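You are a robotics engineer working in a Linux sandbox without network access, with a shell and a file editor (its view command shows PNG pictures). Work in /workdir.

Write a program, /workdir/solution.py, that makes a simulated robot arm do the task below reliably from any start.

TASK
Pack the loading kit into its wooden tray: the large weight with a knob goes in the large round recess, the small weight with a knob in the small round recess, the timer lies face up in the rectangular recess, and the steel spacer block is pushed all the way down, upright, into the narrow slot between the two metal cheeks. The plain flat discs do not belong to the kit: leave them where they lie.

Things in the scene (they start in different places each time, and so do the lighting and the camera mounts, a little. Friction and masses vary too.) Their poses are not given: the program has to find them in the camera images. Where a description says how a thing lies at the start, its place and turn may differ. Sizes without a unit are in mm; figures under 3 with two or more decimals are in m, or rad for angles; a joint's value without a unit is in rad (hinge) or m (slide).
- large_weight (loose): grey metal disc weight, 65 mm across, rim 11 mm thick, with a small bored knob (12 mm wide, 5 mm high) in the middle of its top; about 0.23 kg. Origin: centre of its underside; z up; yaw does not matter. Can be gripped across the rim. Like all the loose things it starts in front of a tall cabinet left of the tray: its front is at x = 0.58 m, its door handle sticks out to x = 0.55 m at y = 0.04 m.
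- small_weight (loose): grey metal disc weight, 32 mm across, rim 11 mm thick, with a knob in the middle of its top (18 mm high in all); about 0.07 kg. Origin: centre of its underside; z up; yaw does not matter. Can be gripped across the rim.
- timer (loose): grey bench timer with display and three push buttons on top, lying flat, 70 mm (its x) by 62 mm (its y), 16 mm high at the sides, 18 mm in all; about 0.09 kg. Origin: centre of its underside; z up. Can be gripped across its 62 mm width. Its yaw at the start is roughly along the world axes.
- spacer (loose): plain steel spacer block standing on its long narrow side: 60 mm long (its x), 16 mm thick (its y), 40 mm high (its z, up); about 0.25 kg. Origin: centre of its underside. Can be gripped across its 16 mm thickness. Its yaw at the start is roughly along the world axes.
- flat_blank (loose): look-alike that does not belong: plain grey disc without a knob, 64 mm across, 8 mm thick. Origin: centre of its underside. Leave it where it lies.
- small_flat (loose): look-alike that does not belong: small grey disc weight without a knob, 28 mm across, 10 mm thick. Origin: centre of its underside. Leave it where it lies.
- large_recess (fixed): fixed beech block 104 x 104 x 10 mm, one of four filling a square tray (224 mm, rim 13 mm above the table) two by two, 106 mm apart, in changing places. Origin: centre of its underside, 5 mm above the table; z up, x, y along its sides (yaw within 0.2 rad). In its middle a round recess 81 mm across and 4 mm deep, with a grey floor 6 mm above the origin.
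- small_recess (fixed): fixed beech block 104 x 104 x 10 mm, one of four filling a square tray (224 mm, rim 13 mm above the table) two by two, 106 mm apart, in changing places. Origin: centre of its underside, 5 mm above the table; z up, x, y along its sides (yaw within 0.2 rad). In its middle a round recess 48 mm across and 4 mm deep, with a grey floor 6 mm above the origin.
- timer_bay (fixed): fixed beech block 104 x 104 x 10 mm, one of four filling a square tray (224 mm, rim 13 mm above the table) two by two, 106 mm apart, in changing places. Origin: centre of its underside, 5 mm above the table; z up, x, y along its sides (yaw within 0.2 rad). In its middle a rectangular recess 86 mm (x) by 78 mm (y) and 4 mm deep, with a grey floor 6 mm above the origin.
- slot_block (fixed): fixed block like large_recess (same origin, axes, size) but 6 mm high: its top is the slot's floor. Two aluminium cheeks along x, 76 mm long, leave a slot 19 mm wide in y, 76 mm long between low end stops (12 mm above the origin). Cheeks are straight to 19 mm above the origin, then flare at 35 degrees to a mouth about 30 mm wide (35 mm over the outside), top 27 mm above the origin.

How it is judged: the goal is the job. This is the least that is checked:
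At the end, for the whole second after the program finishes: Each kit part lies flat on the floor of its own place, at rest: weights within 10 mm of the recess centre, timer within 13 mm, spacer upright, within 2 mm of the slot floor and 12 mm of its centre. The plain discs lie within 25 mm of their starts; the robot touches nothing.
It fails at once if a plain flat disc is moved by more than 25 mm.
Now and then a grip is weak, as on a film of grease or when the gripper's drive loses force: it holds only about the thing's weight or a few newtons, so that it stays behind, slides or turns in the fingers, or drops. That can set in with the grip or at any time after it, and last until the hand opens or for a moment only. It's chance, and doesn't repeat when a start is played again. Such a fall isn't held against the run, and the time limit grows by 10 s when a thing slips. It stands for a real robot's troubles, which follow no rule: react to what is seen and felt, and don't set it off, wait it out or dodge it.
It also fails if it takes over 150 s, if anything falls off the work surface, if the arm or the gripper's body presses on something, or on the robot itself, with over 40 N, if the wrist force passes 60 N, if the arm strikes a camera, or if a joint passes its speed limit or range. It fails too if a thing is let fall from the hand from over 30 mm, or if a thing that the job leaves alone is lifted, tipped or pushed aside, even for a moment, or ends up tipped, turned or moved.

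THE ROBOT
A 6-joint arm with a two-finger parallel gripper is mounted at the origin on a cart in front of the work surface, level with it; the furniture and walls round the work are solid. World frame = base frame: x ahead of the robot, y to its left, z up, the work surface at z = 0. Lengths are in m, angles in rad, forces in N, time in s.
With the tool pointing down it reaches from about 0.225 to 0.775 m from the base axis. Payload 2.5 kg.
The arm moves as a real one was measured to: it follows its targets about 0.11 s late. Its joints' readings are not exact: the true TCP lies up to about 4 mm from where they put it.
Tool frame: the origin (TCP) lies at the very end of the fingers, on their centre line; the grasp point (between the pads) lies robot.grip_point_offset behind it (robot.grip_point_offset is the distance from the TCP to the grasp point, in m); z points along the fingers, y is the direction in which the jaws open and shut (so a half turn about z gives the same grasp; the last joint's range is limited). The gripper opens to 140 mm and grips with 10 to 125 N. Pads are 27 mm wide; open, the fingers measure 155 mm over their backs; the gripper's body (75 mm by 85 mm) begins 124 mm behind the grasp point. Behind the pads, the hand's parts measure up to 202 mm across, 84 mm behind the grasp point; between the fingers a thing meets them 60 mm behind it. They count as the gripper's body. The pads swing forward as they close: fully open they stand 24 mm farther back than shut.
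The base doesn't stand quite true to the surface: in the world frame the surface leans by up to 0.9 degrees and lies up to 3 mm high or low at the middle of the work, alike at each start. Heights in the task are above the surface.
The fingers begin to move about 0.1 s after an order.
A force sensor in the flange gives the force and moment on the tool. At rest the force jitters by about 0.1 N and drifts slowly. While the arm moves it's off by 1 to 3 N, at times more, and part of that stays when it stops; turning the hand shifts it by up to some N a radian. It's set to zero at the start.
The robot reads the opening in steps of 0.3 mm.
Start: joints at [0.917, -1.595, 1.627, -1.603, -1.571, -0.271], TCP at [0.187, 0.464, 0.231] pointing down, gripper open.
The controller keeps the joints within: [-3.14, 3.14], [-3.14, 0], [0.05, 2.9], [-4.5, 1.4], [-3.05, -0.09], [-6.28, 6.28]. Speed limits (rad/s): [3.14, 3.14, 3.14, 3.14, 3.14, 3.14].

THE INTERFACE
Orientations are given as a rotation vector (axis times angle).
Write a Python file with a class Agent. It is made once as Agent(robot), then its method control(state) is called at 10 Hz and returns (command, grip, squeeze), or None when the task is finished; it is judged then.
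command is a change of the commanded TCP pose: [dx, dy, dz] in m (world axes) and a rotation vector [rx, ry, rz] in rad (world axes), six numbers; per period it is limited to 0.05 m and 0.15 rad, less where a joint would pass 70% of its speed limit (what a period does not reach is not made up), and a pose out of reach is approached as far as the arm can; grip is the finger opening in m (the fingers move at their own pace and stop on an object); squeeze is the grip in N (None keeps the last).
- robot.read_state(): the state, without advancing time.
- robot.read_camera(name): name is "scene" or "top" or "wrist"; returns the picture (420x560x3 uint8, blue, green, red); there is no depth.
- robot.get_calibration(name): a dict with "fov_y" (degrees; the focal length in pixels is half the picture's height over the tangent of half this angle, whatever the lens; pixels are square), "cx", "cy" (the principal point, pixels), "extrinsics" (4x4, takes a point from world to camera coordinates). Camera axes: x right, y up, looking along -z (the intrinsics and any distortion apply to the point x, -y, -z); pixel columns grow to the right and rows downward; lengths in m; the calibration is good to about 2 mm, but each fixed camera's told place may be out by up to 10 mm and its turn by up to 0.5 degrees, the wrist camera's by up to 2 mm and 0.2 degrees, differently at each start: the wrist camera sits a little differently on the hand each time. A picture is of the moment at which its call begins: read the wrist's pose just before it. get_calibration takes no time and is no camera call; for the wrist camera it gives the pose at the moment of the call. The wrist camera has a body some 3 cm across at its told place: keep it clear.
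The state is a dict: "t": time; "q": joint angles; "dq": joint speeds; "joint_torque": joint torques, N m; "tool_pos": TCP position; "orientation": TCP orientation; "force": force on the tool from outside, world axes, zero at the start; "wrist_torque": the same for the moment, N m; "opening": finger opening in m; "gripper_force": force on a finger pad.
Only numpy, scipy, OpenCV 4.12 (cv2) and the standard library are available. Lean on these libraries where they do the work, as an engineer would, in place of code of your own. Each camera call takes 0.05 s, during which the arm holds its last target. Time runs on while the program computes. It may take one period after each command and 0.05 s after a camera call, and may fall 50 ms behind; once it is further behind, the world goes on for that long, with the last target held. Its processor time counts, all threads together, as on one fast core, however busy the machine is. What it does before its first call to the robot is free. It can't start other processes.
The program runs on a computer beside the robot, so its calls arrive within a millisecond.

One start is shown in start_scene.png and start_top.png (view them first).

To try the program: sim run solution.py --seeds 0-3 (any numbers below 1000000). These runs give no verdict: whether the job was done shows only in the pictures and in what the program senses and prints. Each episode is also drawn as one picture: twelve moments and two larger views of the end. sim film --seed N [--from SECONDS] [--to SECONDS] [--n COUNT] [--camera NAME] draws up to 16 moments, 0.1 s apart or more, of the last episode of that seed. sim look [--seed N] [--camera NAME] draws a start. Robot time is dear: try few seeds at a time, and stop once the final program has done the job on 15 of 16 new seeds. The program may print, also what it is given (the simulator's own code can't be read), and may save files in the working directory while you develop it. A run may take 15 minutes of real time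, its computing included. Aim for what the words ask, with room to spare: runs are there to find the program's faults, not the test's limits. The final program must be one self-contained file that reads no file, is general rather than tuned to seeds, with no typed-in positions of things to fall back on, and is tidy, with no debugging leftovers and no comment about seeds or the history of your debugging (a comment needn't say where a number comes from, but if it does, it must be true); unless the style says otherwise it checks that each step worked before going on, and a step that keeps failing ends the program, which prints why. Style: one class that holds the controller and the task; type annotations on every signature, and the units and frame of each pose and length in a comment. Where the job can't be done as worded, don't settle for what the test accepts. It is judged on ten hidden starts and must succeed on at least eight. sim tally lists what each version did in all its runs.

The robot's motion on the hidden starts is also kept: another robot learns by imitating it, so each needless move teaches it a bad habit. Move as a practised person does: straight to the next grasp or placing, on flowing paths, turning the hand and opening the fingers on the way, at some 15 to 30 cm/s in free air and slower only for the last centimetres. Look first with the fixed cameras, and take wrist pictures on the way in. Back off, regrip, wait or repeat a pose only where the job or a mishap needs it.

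View /workdir/start_scene.png

View /workdir/start_top.png

```bash
cd /workdir; ls -la; sim --help; sim run --help; sim look --help; sim film --help; nproc; python3 -V
```

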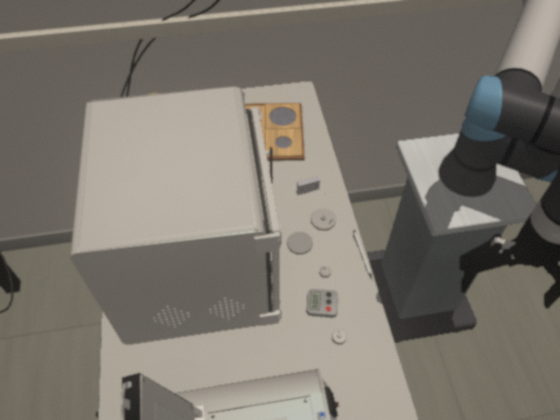

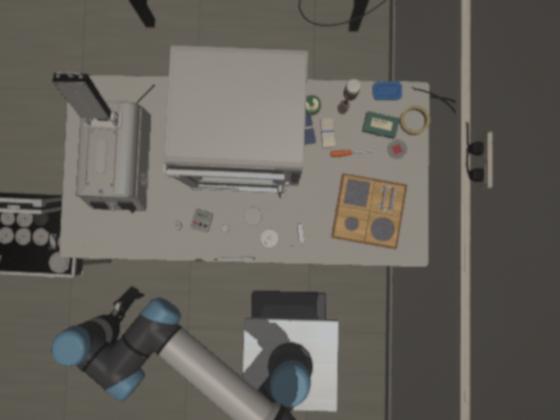

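```text
total 520
drwxr-xr-x  3 agent agent   4096 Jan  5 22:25 .
drwxr-xr-x 23 root  root    4096 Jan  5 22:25 ..
drwxr-xr-x  2 agent agent   4096 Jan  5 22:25 pics
-rw-r--r--  1 agent agent 289036 Jan  1  1970 start_scene.png
-rw-r--r--  1 agent agent 227985 Jan  1  1970 start_top.png
usage: sim [-h] {run,look,film,tally} ...

positional arguments:
  {run,look,film,tally}

options:
  -h, --help            show this help message and exit
usage: sim run [-h] [--seeds SEEDS] [--film] program

positional arguments:
  program

options:
  -h, --help     show this help message and exit
  --seeds SEEDS
  --film
usage: sim look [-h] [--seed SEED] [--camera CAMERA]

options:
  -h, --help       show this help message and exit
  --seed SEED
  --camera CAMERA
usage: sim film [-h] [--seed SEED] [--from START] [--to STOP] [--n N]
                [--camera CAMERA]

options:
  -h, --help       show this help message and exit
  --seed SEED
  --from START
  --to STOP
  --n N
  --camera CAMERA
4
Python 3.13.15
```

```bash
cd /workdir; mkdir -p d; cat > probe.py <<'E'
import numpy as np, cv2, pickle, time, os
class Agent:
    def __init__(s, robot):
        s.r=robot
    def control(s, st):
        r=s.r
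        d={n:(r.get_calibration(n), r.read_camera(n)) for n in ("scene","top","wrist")}
        d['st']=st
        k=len([f for f in os.listdir('d') if f.startswith('p')])
        pickle.dump(d,open(f'd/p{time.time_ns()}.pkl','wb'))
        np.set_printoptions(precision=4,suppress=True)
        print(st, r.grip_point_offset, [a for a in dir(r) if a[0]!='_'])
        for n in ("scene","top","wrist"): print(n,d[n][0])
        return None
E
sim run probe.py --seeds 0-3; ls d pics
```

```text
seed 0: ran (1.45 s)
  peaks (forces smoothed over 0.04 s; joint_speed as a share of its limit): {'wrist_N': 0.02, 'joint_speed': 0.0}
  printed:
    {'t': 0.0, 'q': array([ 0.9167, -1.5945,  1.6272, -1.6035, -1.5708, -0.2713]), 'dq': array([ 0.0006, -0.0002, -0.0003, -0.0005,  0.0001, -0.0001]), 'joint_torque': array([  0.0025, -22.5682, -23.7126,  -2.6481,  -0.0095,   0.0026]), 'tool_pos': array([0.1868, 0.4638, 0.2312]), 'orientation': array([2.6035, 1.7583, 0.    ]), 'force': array([0., 0., 0.]), 'wrist_torque': array([-0.    , -0.0007,  0.0004]), 'gripper_force': 0.0, 'opening': 0.140007} 0.0188 ['IKError', 'get_calibration', 'grip_point_offset', 'read_camera', 'read_state']
    scene {'fov_y': 43.23882838769936, 'cx': 285.18733455635515, 'cy': 198.28632781085656, 'extrinsics': array([[-0.9672,  0.2538, -0.0077,  0.4448],
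           [-0.2068, -0.77  ,  0.6035,  0.0932],
           [ 0.1472,  0.5853,  0.7973, -1.4871],
           [ 0.    ,  0.    ,  0.    ,  1.    ]])}
    top {'fov_y': 49.292093423115354, 'cx': 277.70227977754274, 'cy': 213.94672107380956, 'extrinsics': array([[-0.0002, -1.    , -0.0056,  0.0534],
           [ 0.9987, -0.0004,  0.0518, -0.507 ],
           [-0.0518, -0.0056,  0.9986, -1.5193],
           [ 0.    ,  0.    ,  0.    ,  1.    ]])}
    wrist {'fov_y': 60.077906371238726, 'cx': 289.19475389177325, 'cy': 203.8541460648374, 'extrinsics': array([[ 0.9276, -0.3736,  0.0001, -0.0252],
           [ 0.3626,  0.9001, -0.2415, -0.4523],
           [ 0.0901,  0.224 ,  0.9704, -0.5813],
           [ 0.    ,  0.    ,  0.    ,  1.    ]])}
seed 1: ran (1.45 s)
  peaks (forces smoothed over 0.04 s; joint_speed as a share of its limit): {'wrist_N': 0.02, 'joint_speed': 0.0}
  printed:
    {'t': 0.0, 'q': array([ 0.9167, -1.5945,  1.6272, -1.6035, -1.5708, -0.2713]), 'dq': array([ 0.0002,  0.0001, -0.0002, -0.0002,  0.0013,  0.0004]), 'joint_torque': array([  0.0039, -22.5769, -23.7093,  -2.6472,  -0.0023,   0.0061]), 'tool_pos': array([0.1868, 0.4638, 0.2312]), 'orientation': array([2.6035, 1.7583, 0.    ]), 'force': array([0., 0., 0.]), 'wrist_torque': array([0.0077, 0.0051, 0.0029]), 'gripper_force': 0.0, 'opening': 0.140007} 0.0188 ['IKError', 'get_calibration', 'grip_point_offset', 'read_camera', 'read_state']
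    scene {'fov_y': 43.23882838769936, 'cx': 285.18733455635515, 'cy': 198.28632781085656, 'extrinsics': array([[-0.979 ,  0.2037, -0.0006,  0.4997],
           [-0.1644, -0.7886,  0.5925,  0.1117],
           [ 0.1203,  0.5802,  0.8056, -1.4868],
           [ 0.    ,  0.    ,  0.    ,  1.    ]])}
    top {'fov_y': 49.292093423115354, 'cx': 277.70227977754274, 'cy': 213.94672107380956, 'extrinsics': array([[-0.0192, -0.9998, -0.0045,  0.0506],
           [ 0.9993, -0.0193,  0.0306, -0.4684],
           [-0.0307, -0.0039,  0.9995, -1.5223],
           [ 0.    ,  0.    ,  0.    ,  1.    ]])}
    wrist {'fov_y': 60.077906371238726, 'cx': 289.19475389177325, 'cy': 203.8541460648374, 'extrinsics': array([[ 0.9276, -0.3736,  0.0001, -0.0252],
           [ 0.3626,  0.9001, -0.2415, -0.4523],
           [ 0.0901,  0.224 ,  0.9704, -0.5813],
           [ 0.    ,  0.    ,  0.    ,  1.    ]])}
seed 2: ran (1.45 s)
  peaks (forces smoothed over 0.04 s; joint_speed as a share of its limit): {'wrist_N': 0.02, 'joint_speed': 0.0}
  printed:
    {'t': 0.0, 'q': array([ 0.9167, -1.5945,  1.6272, -1.6035, -1.5708, -0.2713]), 'dq': array([ 0.0001, -0.0003,  0.0007, -0.    ,  0.001 , -0.0006]), 'joint_torque': array([  0.0025, -22.5827, -23.7128,  -2.6483,  -0.0089,  -0.0047]), 'tool_pos': array([0.1868, 0.4638, 0.2312]), 'orientation': array([2.6035, 1.7583, 0.    ]), 'force': array([0., 0., 0.]), 'wrist_torque': array([-0.0001,  0.0011,  0.0008]), 'gripper_force': 0.0, 'opening': 0.140007} 0.0188 ['IKError', 'get_calibration', 'grip_point_offset', 'read_camera', 'read_state']
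    scene {'fov_y': 43.23882838769936, 'cx': 285.18733455635515, 'cy': 198.28632781085656, 'extrinsics': array([[-0.9782,  0.2075,  0.0057,  0.4688],
           [-0.1636, -0.7875,  0.5942,  0.0879],
           [ 0.1278,  0.5803,  0.8043, -1.4825],
           [ 0.    ,  0.    ,  0.    ,  1.    ]])}
    top {'fov_y': 49.292093423115354, 'cx': 277.70227977754274, 'cy': 213.94672107380956, 'extrinsics': array([[-0.0301, -0.9995, -0.0119,  0.057 ],
           [ 0.9982, -0.0306,  0.0518, -0.492 ],
           [-0.0522, -0.0103,  0.9986, -1.5454],
           [ 0.    ,  0.    ,  0.    ,  1.    ]])}
    wrist {'fov_y': 60.077906371238726, 'cx': 289.19475389177325, 'cy': 203.8541460648374, 'extrinsics': array([[ 0.9276, -0.3736,  0.0001, -0.0252],
           [ 0.3626,  0.9001, -0.2415, -0.4523],
           [ 0.0901,  0.224 ,  0.9704, -0.5813],
           [ 0.    ,  0.    ,  0.    ,  1.    ]])}
seed 3: ran (1.45 s)
  peaks (forces smoothed over 0.04 s; joint_speed as a share of its limit): {'wrist_N': 0.02, 'joint_speed': 0.0}
  printed:
    {'t': 0.0, 'q': array([ 0.9167, -1.5945,  1.6272, -1.6035, -1.5708, -0.2713]), 'dq': array([-0.    ,  0.0003,  0.0003,  0.0001,  0.0005, -0.0004]), 'joint_torque': array([ -0.003 , -22.5924, -23.7143,  -2.6409,  -0.0058,  -0.0009]), 'tool_pos': array([0.1868, 0.4638, 0.2312]), 'orientation': array([2.6035, 1.7583, 0.    ]), 'force': array([0., 0., 0.]), 'wrist_torque': array([-0.0061,  0.001 ,  0.0046]), 'gripper_force': 0.0, 'opening': 0.140007} 0.0188 ['IKError', 'get_calibration', 'grip_point_offset', 'read_camera', 'read_state']
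    scene {'fov_y': 43.23882838769936, 'cx': 285.18733455635515, 'cy': 198.28632781085656, 'extrinsics': array([[-0.9784,  0.2062,  0.0116,  0.4714],
           [-0.1584, -0.785 ,  0.5989,  0.0858],
           [ 0.1326,  0.5841,  0.8008, -1.4973],
           [ 0.    ,  0.    ,  0.    ,  1.    ]])}
    top {'fov_y': 49.292093423115354, 'cx': 277.70227977754274, 'cy': 213.94672107380956, 'extrinsics': array([[-0.0124, -0.9999, -0.0065,  0.0412],
           [ 0.9992, -0.0126,  0.0373, -0.4847],
           [-0.0374, -0.006 ,  0.9993, -1.5462],
           [ 0.    ,  0.    ,  0.    ,  1.    ]])}
    wrist {'fov_y': 60.077906371238726, 'cx': 289.19475389177325, 'cy': 203.8541460648374, 'extrinsics': array([[ 0.9276, -0.3736,  0.0001, -0.0252],
           [ 0.3626,  0.9001, -0.2415, -0.4523],
           [ 0.0901,  0.224 ,  0.9704, -0.5813],
           [ 0.    ,  0.    ,  0.    ,  1.    ]])}
4 run
d:
p1799187969302157522.pkl
p1799187969310072651.pkl
p1799187969340535219.pkl
p1799187969399270296.pkl

pics:
```

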